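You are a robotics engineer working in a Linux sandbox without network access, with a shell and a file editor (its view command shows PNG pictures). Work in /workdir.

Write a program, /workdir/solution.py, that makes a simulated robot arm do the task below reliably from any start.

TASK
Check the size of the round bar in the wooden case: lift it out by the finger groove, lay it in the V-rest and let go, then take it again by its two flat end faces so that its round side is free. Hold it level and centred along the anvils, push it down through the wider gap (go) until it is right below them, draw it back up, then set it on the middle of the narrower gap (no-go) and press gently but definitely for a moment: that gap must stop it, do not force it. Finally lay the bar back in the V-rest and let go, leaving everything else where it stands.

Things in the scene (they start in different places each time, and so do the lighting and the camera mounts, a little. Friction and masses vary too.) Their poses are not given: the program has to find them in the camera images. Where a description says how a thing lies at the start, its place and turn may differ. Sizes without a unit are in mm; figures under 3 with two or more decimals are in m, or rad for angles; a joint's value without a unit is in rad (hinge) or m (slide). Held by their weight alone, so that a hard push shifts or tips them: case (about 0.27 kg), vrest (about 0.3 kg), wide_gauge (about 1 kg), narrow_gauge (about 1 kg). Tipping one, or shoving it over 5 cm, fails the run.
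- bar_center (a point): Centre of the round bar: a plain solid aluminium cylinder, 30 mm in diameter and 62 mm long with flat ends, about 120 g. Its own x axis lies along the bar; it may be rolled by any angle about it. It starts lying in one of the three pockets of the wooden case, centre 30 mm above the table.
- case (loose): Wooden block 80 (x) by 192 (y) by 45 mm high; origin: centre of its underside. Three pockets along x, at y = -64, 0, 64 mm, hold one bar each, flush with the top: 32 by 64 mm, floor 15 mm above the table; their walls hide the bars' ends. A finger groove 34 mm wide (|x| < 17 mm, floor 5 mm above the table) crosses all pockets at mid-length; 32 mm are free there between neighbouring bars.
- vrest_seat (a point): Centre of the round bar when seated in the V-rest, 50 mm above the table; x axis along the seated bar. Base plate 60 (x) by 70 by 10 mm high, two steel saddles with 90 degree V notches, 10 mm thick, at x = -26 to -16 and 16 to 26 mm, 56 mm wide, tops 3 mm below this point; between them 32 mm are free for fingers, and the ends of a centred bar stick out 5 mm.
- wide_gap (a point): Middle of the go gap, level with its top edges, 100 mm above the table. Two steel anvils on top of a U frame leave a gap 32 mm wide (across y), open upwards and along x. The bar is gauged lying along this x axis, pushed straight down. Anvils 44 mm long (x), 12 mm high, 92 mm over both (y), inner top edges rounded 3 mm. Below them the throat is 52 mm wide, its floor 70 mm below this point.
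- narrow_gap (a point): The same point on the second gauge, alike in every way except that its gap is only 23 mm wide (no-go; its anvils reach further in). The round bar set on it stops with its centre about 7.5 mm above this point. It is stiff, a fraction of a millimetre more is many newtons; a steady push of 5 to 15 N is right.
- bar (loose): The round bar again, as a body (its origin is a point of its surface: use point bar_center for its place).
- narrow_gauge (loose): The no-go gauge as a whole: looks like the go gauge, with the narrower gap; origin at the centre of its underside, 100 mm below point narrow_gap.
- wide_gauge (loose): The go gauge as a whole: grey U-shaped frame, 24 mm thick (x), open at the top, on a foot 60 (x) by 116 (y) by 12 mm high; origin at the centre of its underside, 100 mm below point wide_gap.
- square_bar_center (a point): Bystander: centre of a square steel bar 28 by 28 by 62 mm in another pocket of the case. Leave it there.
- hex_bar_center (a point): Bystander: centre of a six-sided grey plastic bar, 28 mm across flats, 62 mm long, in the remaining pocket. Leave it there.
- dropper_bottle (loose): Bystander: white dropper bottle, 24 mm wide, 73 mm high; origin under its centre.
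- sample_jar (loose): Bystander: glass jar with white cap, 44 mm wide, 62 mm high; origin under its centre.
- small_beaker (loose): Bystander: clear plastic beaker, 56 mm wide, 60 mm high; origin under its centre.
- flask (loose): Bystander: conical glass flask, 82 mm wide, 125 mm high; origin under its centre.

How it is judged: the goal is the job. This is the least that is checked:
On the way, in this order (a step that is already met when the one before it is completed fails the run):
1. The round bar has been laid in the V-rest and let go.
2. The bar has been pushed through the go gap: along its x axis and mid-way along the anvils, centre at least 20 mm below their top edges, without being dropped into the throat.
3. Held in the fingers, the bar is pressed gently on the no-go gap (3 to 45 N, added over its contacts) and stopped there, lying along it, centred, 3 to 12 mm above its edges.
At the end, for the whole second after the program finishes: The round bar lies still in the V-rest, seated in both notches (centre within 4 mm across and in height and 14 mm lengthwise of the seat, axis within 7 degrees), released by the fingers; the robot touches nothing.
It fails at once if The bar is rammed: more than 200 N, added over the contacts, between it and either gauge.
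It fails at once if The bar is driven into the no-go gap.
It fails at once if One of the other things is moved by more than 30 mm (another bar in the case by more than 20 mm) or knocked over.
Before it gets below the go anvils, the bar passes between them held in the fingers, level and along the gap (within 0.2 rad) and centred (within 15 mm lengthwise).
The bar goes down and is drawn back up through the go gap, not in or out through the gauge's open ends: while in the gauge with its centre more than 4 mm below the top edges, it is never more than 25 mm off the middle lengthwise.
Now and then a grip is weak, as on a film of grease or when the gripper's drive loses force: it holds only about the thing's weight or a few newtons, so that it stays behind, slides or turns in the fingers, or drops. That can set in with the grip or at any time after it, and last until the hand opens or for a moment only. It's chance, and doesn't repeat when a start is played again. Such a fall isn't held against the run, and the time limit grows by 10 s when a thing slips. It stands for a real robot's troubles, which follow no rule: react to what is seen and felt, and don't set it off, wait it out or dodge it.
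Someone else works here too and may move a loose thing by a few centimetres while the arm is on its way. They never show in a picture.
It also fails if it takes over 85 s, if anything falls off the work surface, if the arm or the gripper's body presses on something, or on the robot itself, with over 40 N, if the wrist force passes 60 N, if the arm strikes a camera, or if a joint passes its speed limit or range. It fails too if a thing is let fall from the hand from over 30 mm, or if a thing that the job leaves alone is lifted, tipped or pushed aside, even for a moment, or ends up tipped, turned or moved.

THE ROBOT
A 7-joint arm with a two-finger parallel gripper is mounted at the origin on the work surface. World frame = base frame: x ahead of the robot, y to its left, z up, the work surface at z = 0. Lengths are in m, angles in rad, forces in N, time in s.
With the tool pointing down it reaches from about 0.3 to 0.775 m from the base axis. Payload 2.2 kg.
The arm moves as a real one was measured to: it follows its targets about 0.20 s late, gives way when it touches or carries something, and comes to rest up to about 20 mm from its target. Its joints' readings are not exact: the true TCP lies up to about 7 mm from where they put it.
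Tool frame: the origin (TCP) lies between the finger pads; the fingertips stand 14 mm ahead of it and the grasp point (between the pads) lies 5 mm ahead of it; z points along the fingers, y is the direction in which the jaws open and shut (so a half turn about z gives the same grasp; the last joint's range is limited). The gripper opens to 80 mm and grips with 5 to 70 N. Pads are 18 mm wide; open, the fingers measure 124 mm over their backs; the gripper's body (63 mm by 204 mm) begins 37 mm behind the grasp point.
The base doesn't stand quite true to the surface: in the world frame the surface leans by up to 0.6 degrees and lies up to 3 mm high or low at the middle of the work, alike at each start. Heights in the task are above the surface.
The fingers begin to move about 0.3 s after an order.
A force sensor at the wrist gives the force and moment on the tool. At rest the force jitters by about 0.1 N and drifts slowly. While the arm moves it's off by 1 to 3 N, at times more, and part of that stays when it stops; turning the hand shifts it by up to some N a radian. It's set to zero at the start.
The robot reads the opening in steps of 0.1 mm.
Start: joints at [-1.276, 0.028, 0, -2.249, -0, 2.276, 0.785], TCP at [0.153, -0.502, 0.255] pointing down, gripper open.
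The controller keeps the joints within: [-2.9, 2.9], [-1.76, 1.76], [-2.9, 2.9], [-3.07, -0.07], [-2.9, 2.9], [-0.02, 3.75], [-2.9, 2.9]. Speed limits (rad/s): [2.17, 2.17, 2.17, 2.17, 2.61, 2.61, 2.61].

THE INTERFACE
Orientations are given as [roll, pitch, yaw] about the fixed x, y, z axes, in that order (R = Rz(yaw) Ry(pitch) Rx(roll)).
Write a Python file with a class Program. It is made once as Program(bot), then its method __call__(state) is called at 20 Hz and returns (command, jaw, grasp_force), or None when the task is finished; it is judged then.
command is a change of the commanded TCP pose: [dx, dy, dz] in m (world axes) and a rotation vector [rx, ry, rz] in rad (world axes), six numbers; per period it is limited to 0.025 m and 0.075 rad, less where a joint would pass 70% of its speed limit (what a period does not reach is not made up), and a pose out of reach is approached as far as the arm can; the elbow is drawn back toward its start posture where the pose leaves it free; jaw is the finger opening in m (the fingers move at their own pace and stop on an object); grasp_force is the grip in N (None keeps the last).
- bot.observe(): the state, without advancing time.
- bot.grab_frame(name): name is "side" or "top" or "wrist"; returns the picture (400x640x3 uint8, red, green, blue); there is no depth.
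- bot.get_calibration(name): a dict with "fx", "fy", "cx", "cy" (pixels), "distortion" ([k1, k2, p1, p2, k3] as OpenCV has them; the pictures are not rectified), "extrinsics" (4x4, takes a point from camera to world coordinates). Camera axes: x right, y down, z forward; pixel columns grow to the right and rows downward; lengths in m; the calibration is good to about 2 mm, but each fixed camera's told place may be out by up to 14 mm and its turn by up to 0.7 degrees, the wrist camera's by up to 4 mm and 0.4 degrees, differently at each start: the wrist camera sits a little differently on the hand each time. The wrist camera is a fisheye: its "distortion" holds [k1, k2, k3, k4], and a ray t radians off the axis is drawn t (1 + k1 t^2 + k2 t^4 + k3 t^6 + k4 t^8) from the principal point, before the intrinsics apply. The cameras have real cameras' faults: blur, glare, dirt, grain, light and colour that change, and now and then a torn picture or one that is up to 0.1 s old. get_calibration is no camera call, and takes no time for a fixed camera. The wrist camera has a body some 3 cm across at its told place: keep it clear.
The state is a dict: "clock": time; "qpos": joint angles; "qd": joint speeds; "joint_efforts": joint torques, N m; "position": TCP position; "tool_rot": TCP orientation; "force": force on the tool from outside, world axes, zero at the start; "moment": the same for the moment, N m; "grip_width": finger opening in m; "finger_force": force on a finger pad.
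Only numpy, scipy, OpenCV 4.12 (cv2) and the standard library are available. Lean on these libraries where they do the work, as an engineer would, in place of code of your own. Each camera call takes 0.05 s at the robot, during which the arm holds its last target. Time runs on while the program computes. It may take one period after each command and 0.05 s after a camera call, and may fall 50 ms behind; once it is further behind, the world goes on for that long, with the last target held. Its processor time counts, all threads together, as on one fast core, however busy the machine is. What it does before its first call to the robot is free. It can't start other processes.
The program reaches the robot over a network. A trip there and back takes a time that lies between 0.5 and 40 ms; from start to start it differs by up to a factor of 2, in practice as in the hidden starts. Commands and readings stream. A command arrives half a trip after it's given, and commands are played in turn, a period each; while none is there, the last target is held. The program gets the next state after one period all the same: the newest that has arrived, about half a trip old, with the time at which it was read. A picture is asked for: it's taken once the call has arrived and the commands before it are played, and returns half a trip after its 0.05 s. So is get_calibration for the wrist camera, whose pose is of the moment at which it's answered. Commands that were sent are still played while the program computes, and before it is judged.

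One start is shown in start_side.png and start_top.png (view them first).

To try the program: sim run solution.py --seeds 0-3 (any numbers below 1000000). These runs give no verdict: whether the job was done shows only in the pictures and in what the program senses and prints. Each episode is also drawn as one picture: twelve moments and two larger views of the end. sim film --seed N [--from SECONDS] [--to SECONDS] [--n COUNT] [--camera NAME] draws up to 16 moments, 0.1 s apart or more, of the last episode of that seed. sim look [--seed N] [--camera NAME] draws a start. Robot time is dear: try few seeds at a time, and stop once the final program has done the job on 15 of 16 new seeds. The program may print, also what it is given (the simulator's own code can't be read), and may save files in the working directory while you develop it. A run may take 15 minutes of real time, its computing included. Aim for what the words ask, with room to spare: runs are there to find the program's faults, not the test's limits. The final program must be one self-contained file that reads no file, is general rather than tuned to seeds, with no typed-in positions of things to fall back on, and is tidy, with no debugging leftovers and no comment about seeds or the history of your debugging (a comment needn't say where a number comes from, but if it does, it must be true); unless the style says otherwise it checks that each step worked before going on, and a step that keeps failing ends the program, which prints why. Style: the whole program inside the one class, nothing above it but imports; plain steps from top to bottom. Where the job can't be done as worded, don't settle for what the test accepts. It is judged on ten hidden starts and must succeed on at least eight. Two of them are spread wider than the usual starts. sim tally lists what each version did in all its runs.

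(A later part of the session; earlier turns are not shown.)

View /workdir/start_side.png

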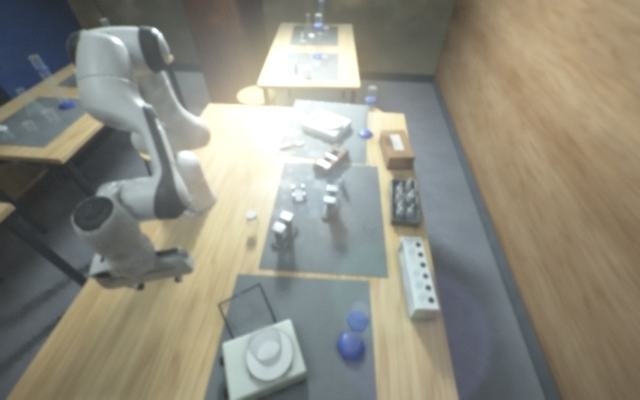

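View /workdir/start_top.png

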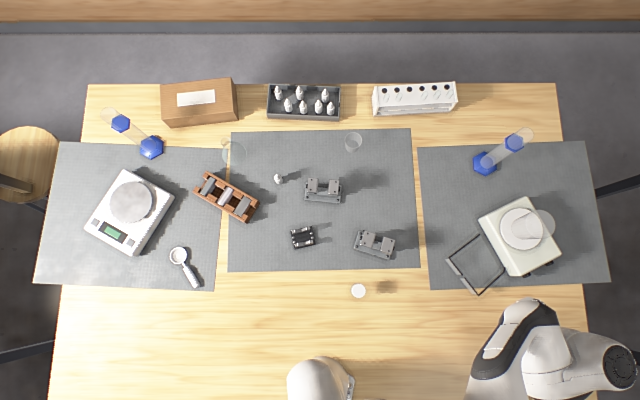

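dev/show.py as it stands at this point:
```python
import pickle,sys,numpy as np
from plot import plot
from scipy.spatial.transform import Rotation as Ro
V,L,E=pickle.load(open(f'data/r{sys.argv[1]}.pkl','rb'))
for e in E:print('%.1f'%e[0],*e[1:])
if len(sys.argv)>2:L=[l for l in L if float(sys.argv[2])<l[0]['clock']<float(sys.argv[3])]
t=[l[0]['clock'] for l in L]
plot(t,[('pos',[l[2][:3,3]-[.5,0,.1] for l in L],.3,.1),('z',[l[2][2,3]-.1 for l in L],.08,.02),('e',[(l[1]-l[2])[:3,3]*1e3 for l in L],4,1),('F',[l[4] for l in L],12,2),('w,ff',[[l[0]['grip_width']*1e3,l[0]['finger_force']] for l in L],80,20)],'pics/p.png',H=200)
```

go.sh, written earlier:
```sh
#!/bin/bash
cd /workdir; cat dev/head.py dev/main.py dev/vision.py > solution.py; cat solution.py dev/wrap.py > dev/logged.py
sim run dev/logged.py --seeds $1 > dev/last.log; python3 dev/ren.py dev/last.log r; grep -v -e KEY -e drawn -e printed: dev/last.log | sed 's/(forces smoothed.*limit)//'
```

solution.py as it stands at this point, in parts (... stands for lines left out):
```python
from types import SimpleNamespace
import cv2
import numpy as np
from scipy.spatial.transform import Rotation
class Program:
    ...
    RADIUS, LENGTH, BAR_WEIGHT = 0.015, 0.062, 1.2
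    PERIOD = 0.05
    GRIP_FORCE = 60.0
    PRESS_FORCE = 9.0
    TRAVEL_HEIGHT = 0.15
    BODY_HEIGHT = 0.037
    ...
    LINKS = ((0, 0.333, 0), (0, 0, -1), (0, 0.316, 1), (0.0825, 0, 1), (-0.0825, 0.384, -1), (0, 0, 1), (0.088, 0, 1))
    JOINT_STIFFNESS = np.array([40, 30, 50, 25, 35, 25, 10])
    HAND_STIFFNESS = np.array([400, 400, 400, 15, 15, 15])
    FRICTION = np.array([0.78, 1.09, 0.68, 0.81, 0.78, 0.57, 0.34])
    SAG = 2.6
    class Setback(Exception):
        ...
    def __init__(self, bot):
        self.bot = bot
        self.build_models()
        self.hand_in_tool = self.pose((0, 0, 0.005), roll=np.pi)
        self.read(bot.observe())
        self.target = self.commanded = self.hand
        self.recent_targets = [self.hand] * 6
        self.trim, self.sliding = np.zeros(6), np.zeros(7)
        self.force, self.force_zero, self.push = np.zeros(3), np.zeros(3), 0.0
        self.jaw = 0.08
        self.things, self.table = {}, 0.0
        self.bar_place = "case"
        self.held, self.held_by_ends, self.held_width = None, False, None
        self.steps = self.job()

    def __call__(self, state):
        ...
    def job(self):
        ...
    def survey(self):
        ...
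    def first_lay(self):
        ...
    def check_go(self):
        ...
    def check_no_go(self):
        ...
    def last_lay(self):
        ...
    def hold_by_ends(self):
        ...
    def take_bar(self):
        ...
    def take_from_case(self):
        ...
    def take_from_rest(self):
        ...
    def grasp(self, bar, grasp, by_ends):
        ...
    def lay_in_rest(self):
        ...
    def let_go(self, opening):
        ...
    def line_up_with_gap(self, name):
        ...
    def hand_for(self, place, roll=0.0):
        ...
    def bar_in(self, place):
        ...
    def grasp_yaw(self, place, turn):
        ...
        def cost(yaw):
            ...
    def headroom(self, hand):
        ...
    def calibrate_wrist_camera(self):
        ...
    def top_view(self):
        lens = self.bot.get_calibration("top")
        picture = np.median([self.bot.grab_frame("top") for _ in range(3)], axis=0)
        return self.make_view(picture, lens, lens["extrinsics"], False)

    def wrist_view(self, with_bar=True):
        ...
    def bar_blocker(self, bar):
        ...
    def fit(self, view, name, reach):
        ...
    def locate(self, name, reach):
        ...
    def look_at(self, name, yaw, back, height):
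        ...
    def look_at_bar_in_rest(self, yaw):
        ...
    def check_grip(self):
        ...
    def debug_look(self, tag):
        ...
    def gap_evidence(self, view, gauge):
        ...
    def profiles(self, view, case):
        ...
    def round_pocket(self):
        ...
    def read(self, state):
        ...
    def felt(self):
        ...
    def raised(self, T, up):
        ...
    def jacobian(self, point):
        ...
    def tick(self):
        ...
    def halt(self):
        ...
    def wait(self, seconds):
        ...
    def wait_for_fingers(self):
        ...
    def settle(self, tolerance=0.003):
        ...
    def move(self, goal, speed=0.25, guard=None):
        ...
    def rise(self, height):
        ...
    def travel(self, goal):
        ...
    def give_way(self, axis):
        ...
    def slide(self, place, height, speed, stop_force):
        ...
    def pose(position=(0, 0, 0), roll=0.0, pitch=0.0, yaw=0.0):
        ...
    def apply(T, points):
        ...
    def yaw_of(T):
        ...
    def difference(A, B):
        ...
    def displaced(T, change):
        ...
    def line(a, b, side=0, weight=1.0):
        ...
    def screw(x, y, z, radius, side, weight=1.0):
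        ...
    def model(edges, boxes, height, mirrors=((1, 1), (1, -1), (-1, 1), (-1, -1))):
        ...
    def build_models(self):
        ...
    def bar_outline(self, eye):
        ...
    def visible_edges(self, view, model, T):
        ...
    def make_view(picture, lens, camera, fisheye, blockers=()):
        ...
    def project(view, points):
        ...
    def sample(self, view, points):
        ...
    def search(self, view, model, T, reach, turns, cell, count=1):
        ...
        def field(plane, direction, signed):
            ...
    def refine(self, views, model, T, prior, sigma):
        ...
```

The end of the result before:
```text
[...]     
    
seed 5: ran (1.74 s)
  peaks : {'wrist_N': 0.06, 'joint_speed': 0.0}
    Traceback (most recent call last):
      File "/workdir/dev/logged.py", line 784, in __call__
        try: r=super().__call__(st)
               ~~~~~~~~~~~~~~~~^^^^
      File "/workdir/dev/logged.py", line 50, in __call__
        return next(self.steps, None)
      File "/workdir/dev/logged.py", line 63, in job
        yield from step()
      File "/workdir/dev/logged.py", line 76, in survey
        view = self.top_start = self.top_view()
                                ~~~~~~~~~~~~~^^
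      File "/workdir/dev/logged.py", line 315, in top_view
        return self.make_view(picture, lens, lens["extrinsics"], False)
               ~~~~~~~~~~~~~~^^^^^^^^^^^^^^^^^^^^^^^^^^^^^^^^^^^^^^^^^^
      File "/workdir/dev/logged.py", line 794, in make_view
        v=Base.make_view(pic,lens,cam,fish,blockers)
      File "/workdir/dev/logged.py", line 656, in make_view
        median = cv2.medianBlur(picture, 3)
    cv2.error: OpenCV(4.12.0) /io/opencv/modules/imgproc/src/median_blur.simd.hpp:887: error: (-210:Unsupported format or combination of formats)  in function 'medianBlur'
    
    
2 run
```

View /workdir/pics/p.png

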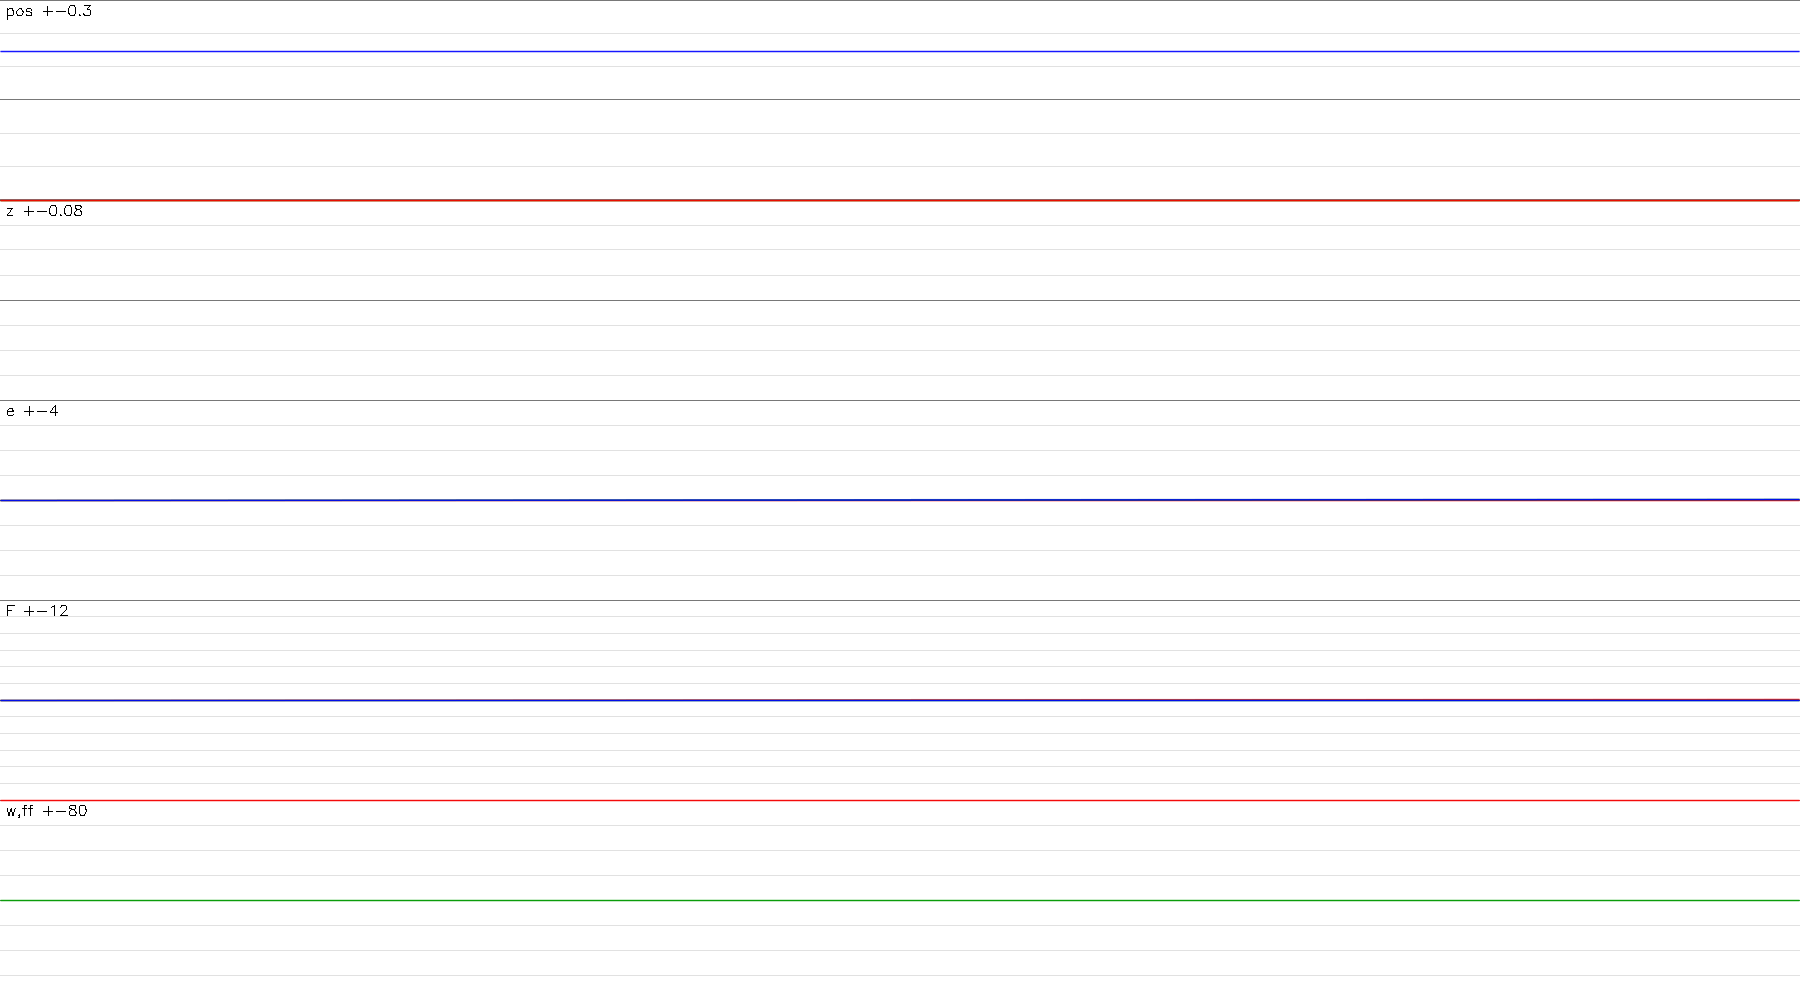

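```bash
cd /workdir; python3 - <<'E'
s=open('dev/main.py').read()
s=s.replace('for _ in range(3)], axis=0)','for _ in range(3)], axis=0).astype(np.uint8)')
s=s.replace("        self.target = self.commanded = self.hand\n","        self.target = self.hand\n        self.commanded = self.pose((0.153, -0.502, 0.255), roll=np.pi, yaw=-1.276) @ self.hand_in_tool\n")
open('dev/main.py','w').write(s)
E
dev/go.sh 0,5; python3 dev/show.py 5|cut -c1-150;python3 dev/show.py 0
```

View /workdir/pics/p.png

```text
seed 0: ran (50.24 s, 0.84 s of it while the program computed)
  peaks : {'wrist_N': 7.83, 'joint_speed': 0.48}
    0.0 s: done: look over the table
    17.4 s: done: lay the bar in the V-rest
    33.4 s: done: pass the go gap
    40.5 s: done: press on the no-go gap
    48.9 s: done: lay the bar back in the V-rest
seed 5: ran (49.38 s, 0.79 s of it while the program computed)
  peaks : {'wrist_N': 9.21, 'joint_speed': 0.48}
    0.0 s: done: look over the table
    17.4 s: done: lay the bar in the V-rest
    32.8 s: done: pass the go gap
    39.9 s: done: press on the no-go gap
    48.1 s: done: lay the bar back in the V-rest
2 run
0.0 gap False -0.05
0.0 gap False 0.021
4.8 fit case [416.9 212.5  36. ] 8.8 1.13
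4.9 fit case [416.9 212.9  36.7] 8.6 1.13
6.7 fit case [415.9 214.9  34.6] 8.5 0.99
6.7 fit case [415.6 214.7  34.4] 8.8 0.97
6.7 grasp [0. 0. 2.] room 1.0 {'case'}
9.8 width 0.028968
12.7 fit rest [446.7 -34.3  56.2] 8.8 1.06
12.8 fit rest [446.8 -34.2  56.4] 7.9 1.02
12.8 fit go [546.4 -35.3 106.2] 17.2 0.75
14.8 slide from [0.  0.4 6.9] held [-0.5  0.  -1.9]
15.9 slide to True [ 0.8  0.4 -1.9] [-1.1  0.6  2.8]
20.0 fit rest [447.2 -34.8  54.4] 8.1 1.09
20.1 fit rest [447.  -34.7  54.3] 8.4 1.03
20.1 fit go [544.7 -33.  106. ] 16.3 0.84
20.7 grasp [ 0.  0. 16.] room 0.0029 {'rest', 'case', 'go'}
23.7 width 0.0612
25.6 fit go [545.8 -33.8 105.4] 16.3 1.11
25.7 fit go [545.6 -33.8 105. ] 16.3 1.11
25.7 gap True 0.404
27.1 slide from [ 0.   0.1 24.3] held [ -0.2   0.  -16.3]
29.8 slide to False [ -1.    0.4 -29.9] [-0.8 -0.1 -0.2]
30.1 slide from [ -0.3  -0.5 -29.9] held [ -0.2   0.  -16.3]
32.4 slide to False [ 0.2 -0.  29. ] [-0.  -0.  -0.1]
35.1 fit no-go [ 512.1 -344.5  105.3] -13.7 1.03
35.2 fit no-go [ 512.1 -344.6  105.3] -13.6 1.07
35.2 gap True -0.552
36.3 slide from [ 0.1 -0.1 23.6] held [ -0.2   0.  -16.3]
37.8 slide to True [0.8 1.6 6.6] [-1.3 -0.1  3.3]
42.2 fit rest [447.3 -35.7  54.2] 7.9 1.13
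42.3 fit rest [447.5 -35.9  54.2] 7.8 1.1
42.3 fit go [545.6 -34.7 106.5] 16.3 0.84
44.2 slide from [-0.1 -0.5  7.5] held [ -0.2   0.  -16.3]
45.2 slide to True [0.6 0.7 0.1] [-0.9  1.3  2.9]
47.9 fit rest [447.6 -35.6  54.2] 8.3 0.93
47.9 fit rest [447.7 -35.3  54.2] 8.6 0.88
47.9 fit go [545.1 -33.1 106.2] 16.8 0.82
0.0 gap False 0.03
0.0 gap False -0.073
5.1 fit case [587.4 194.6  36.6] -8.4 1.15
5.2 fit case [587.4 194.8  36.8] -8.4 1.13
6.8 fit case [584.9 193.8  34.4] -8.4 1.02
6.9 fit case [584.7 193.6  34.5] -8.4 0.94
6.9 grasp [0. 0. 2.] room 1.0 {'case'}
9.8 width 0.028968
12.9 fit rest [445.3  14.3  56.8] -9.7 1.02
13.0 fit rest [445.3  14.1  56.8] -9.5 1.08
13.0 fit go [ 543.6 -110.6  106.5] 6.7 0.99
14.8 slide from [0.  0.2 7.1] held [ 0.  -0.  -1.5]
15.9 slide to True [ 1.   0.5 -2. ] [-0.7  1.1  2.6]
20.2 fit rest [445.3  14.1  54.7] -10.1 1.01
20.2 fit rest [444.9  11.7  54.7] -10.2 0.99
20.3 fit rest [445.9  12.5  54.8] -9.5 1.02
20.3 fit go [ 543.5 -110.4  106.8] 6.9 0.97
20.9 grasp [0. 0. 3.] room 1.0 {'case', 'go', 'rest'}
23.8 width 0.061607999999999996
26.2 fit go [ 544.5 -111.9  105.1] 6.7 1.22
26.3 fit go [ 544.4 -112.1  105.2] 6.8 1.25
26.3 gap True 0.29
27.7 slide from [ 0.1 -0.3 24.3] held [-0.1  0.  -3.1]
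30.4 slide to False [ -0.9   0.2 -29.9] [ 0.4 -0.1 -0.5]
30.7 slide from [ -0.3  -0.3 -29.8] held [-0.1  0.  -3.1]
32.9 slide to False [ 1.3 -0.  29.9] [-0.1 -0.5  0.1]
35.3 fit no-go [ 589.4 -293.1  105. ] 21.6 1.16
35.3 fit no-go [ 589.2 -292.8  104.9] 21.5 1.16
35.3 gap True -0.24
36.9 slide from [-0.2  0.6 24.9] held [-0.1  0.  -3.1]
38.5 slide to True [ 0.5 -0.6  7.1] [ 0.3 -0.9  2.7]
43.0 fit rest [445.9  11.7  54.9] -9.7 0.96
43.1 fit rest [445.5  11.7  54.7] -9.4 0.96
43.1 fit go [ 542.9 -111.4  106.3] 5.8 0.98
44.9 slide from [ 0.2 -0.6  7.2] held [-0.1  0.  -3.1]
45.9 slide to True [ 0.7  0.2 -0.1] [-0.9  0.7  2.6]
48.6 fit rest [445.3  12.1  54.5] -9.3 0.97
48.7 fit rest [445.4  13.8  54.7] -9.8 0.98
48.8 fit rest [445.5  14.2  54.6] -9.4 1.01
48.8 fit go [ 541.6 -108.2  107.4] 5.2 0.94
```

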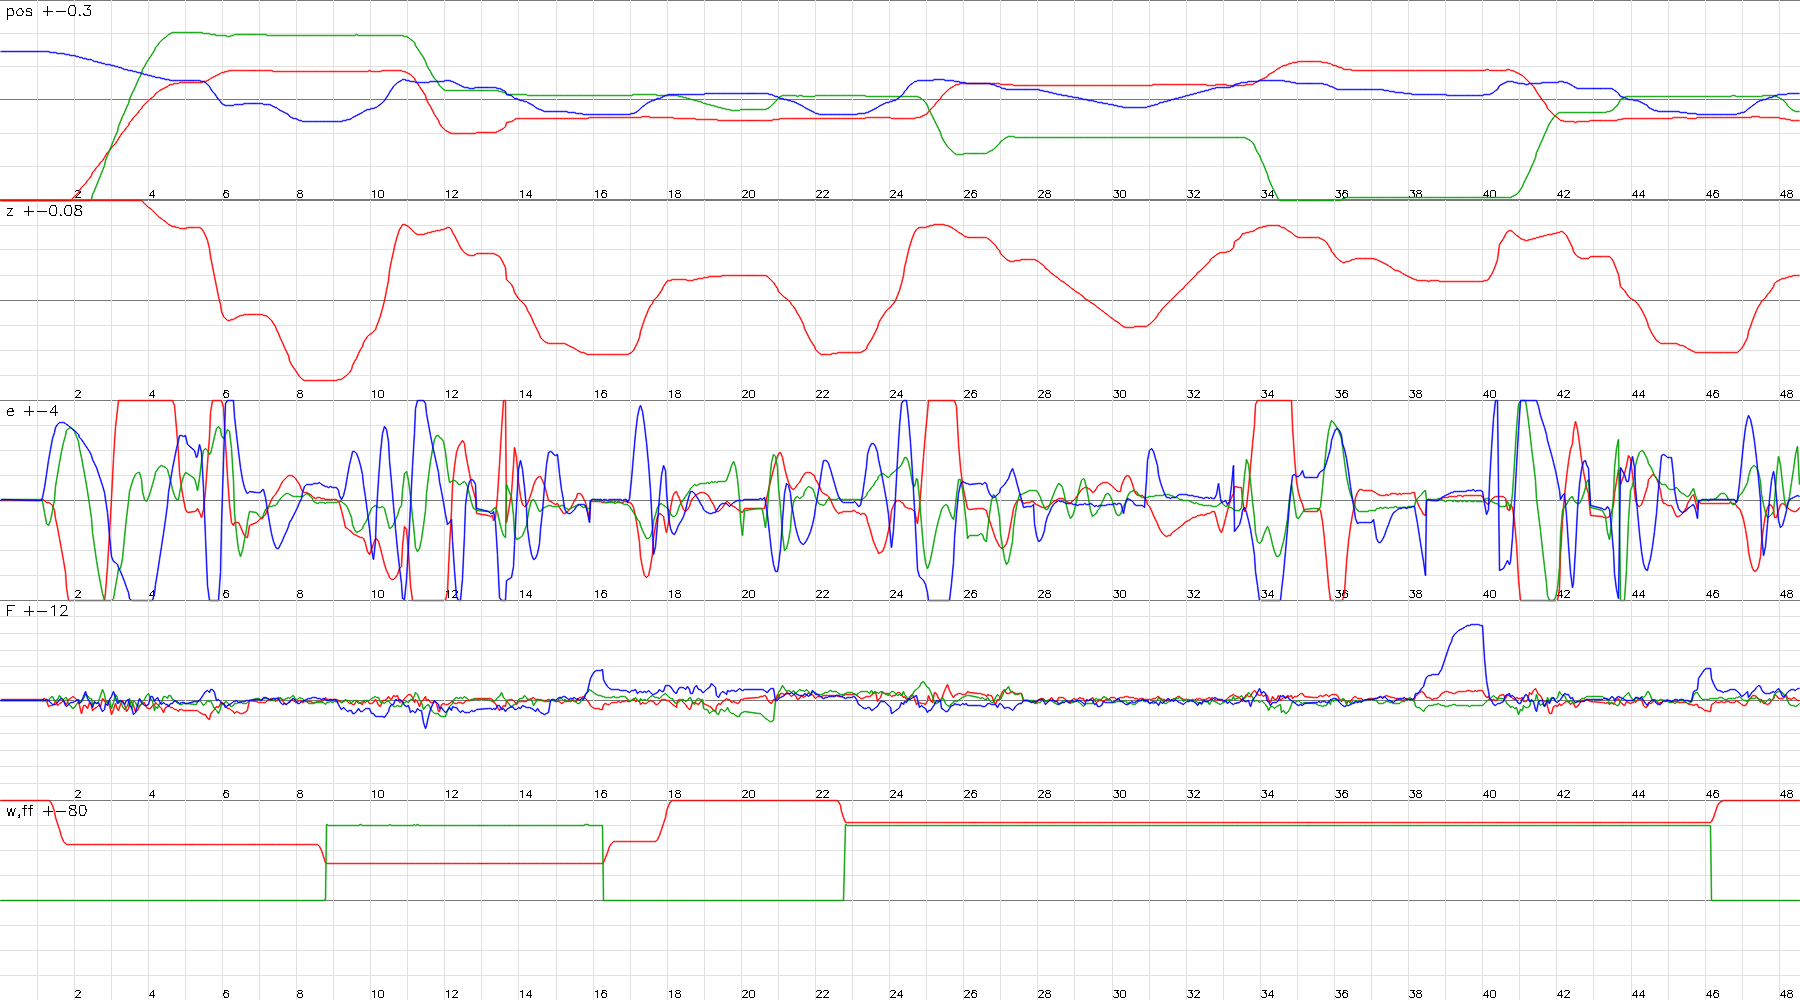

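```bash
cd /workdir; ls -t pics | head -4; cp pics/$(ls -t pics | grep film.*_5.png | head -1) pics/f.png; dev/go.sh 1-4; cat > dev/v4.py <<'E'
exec(open('dev/tv.py').read())
T=[]
for s in sys.argv[2:]:
    V,L,E=pickle.load(open(f'data/r{s}.pkl','rb'))
    for v in V:
        if v['tag'] in sys.argv[1].split(','):
            w=P.make_view(v['pic'],v['lens'],v['cam'],True)
            B=v['hand']@v['held'] if v['held'] is not None else v['things']['rest']
            T.append(draw(w,P.models['bar'],B,1.5,100)[30:270])
sheet(T,6)
E
python3 dev/v4.py grip 0 1 2 3 4 5
```

View /workdir/pics/f.png

View /workdir/pics/p.png

```text
p.png
film_38_5.png
film_38_0.png
film_36_5.png
seed 1: ran (52.88 s, 1.03 s of it while the program computed)
  peaks : {'wrist_N': 8.02, 'joint_speed': 0.46}
    0.0 s: done: look over the table
    18.1 s: done: lay the bar in the V-rest
    21.0 s: setback: the wrist camera does not show: rest
    35.3 s: done: pass the go gap
    43.1 s: done: press on the no-go gap
    51.5 s: done: lay the bar back in the V-rest
seed 2: ran (52.49 s, 0.72 s of it while the program computed)
  peaks : {'wrist_N': 7.61, 'joint_speed': 0.48}; upsets: ['vrest was moved 19 mm at 3.4 s']
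    0.0 s: done: look over the table
    18.2 s: done: lay the bar in the V-rest
    34.2 s: done: pass the go gap
    42.5 s: done: press on the no-go gap
    51.1 s: done: lay the bar back in the V-rest
seed 3: ran (51.22 s, 1.03 s of it while the program computed)
  peaks : {'wrist_N': 8.86, 'joint_speed': 0.47}; upsets: ['vrest was moved 25 mm at 3.0 s']
    0.0 s: done: look over the table
    17.5 s: done: lay the bar in the V-rest
    33.5 s: done: pass the go gap
    41.1 s: done: press on the no-go gap
    49.9 s: done: lay the bar back in the V-rest
seed 4: ran (53.52 s, 0.95 s of it while the program computed)
  peaks : {'wrist_N': 8.56, 'joint_speed': 0.46}
    0.0 s: done: look over the table
    18.3 s: done: lay the bar in the V-rest
    36.3 s: done: pass the go gap
    43.9 s: done: press on the no-go gap
    52.2 s: done: lay the bar back in the V-rest
4 run
```

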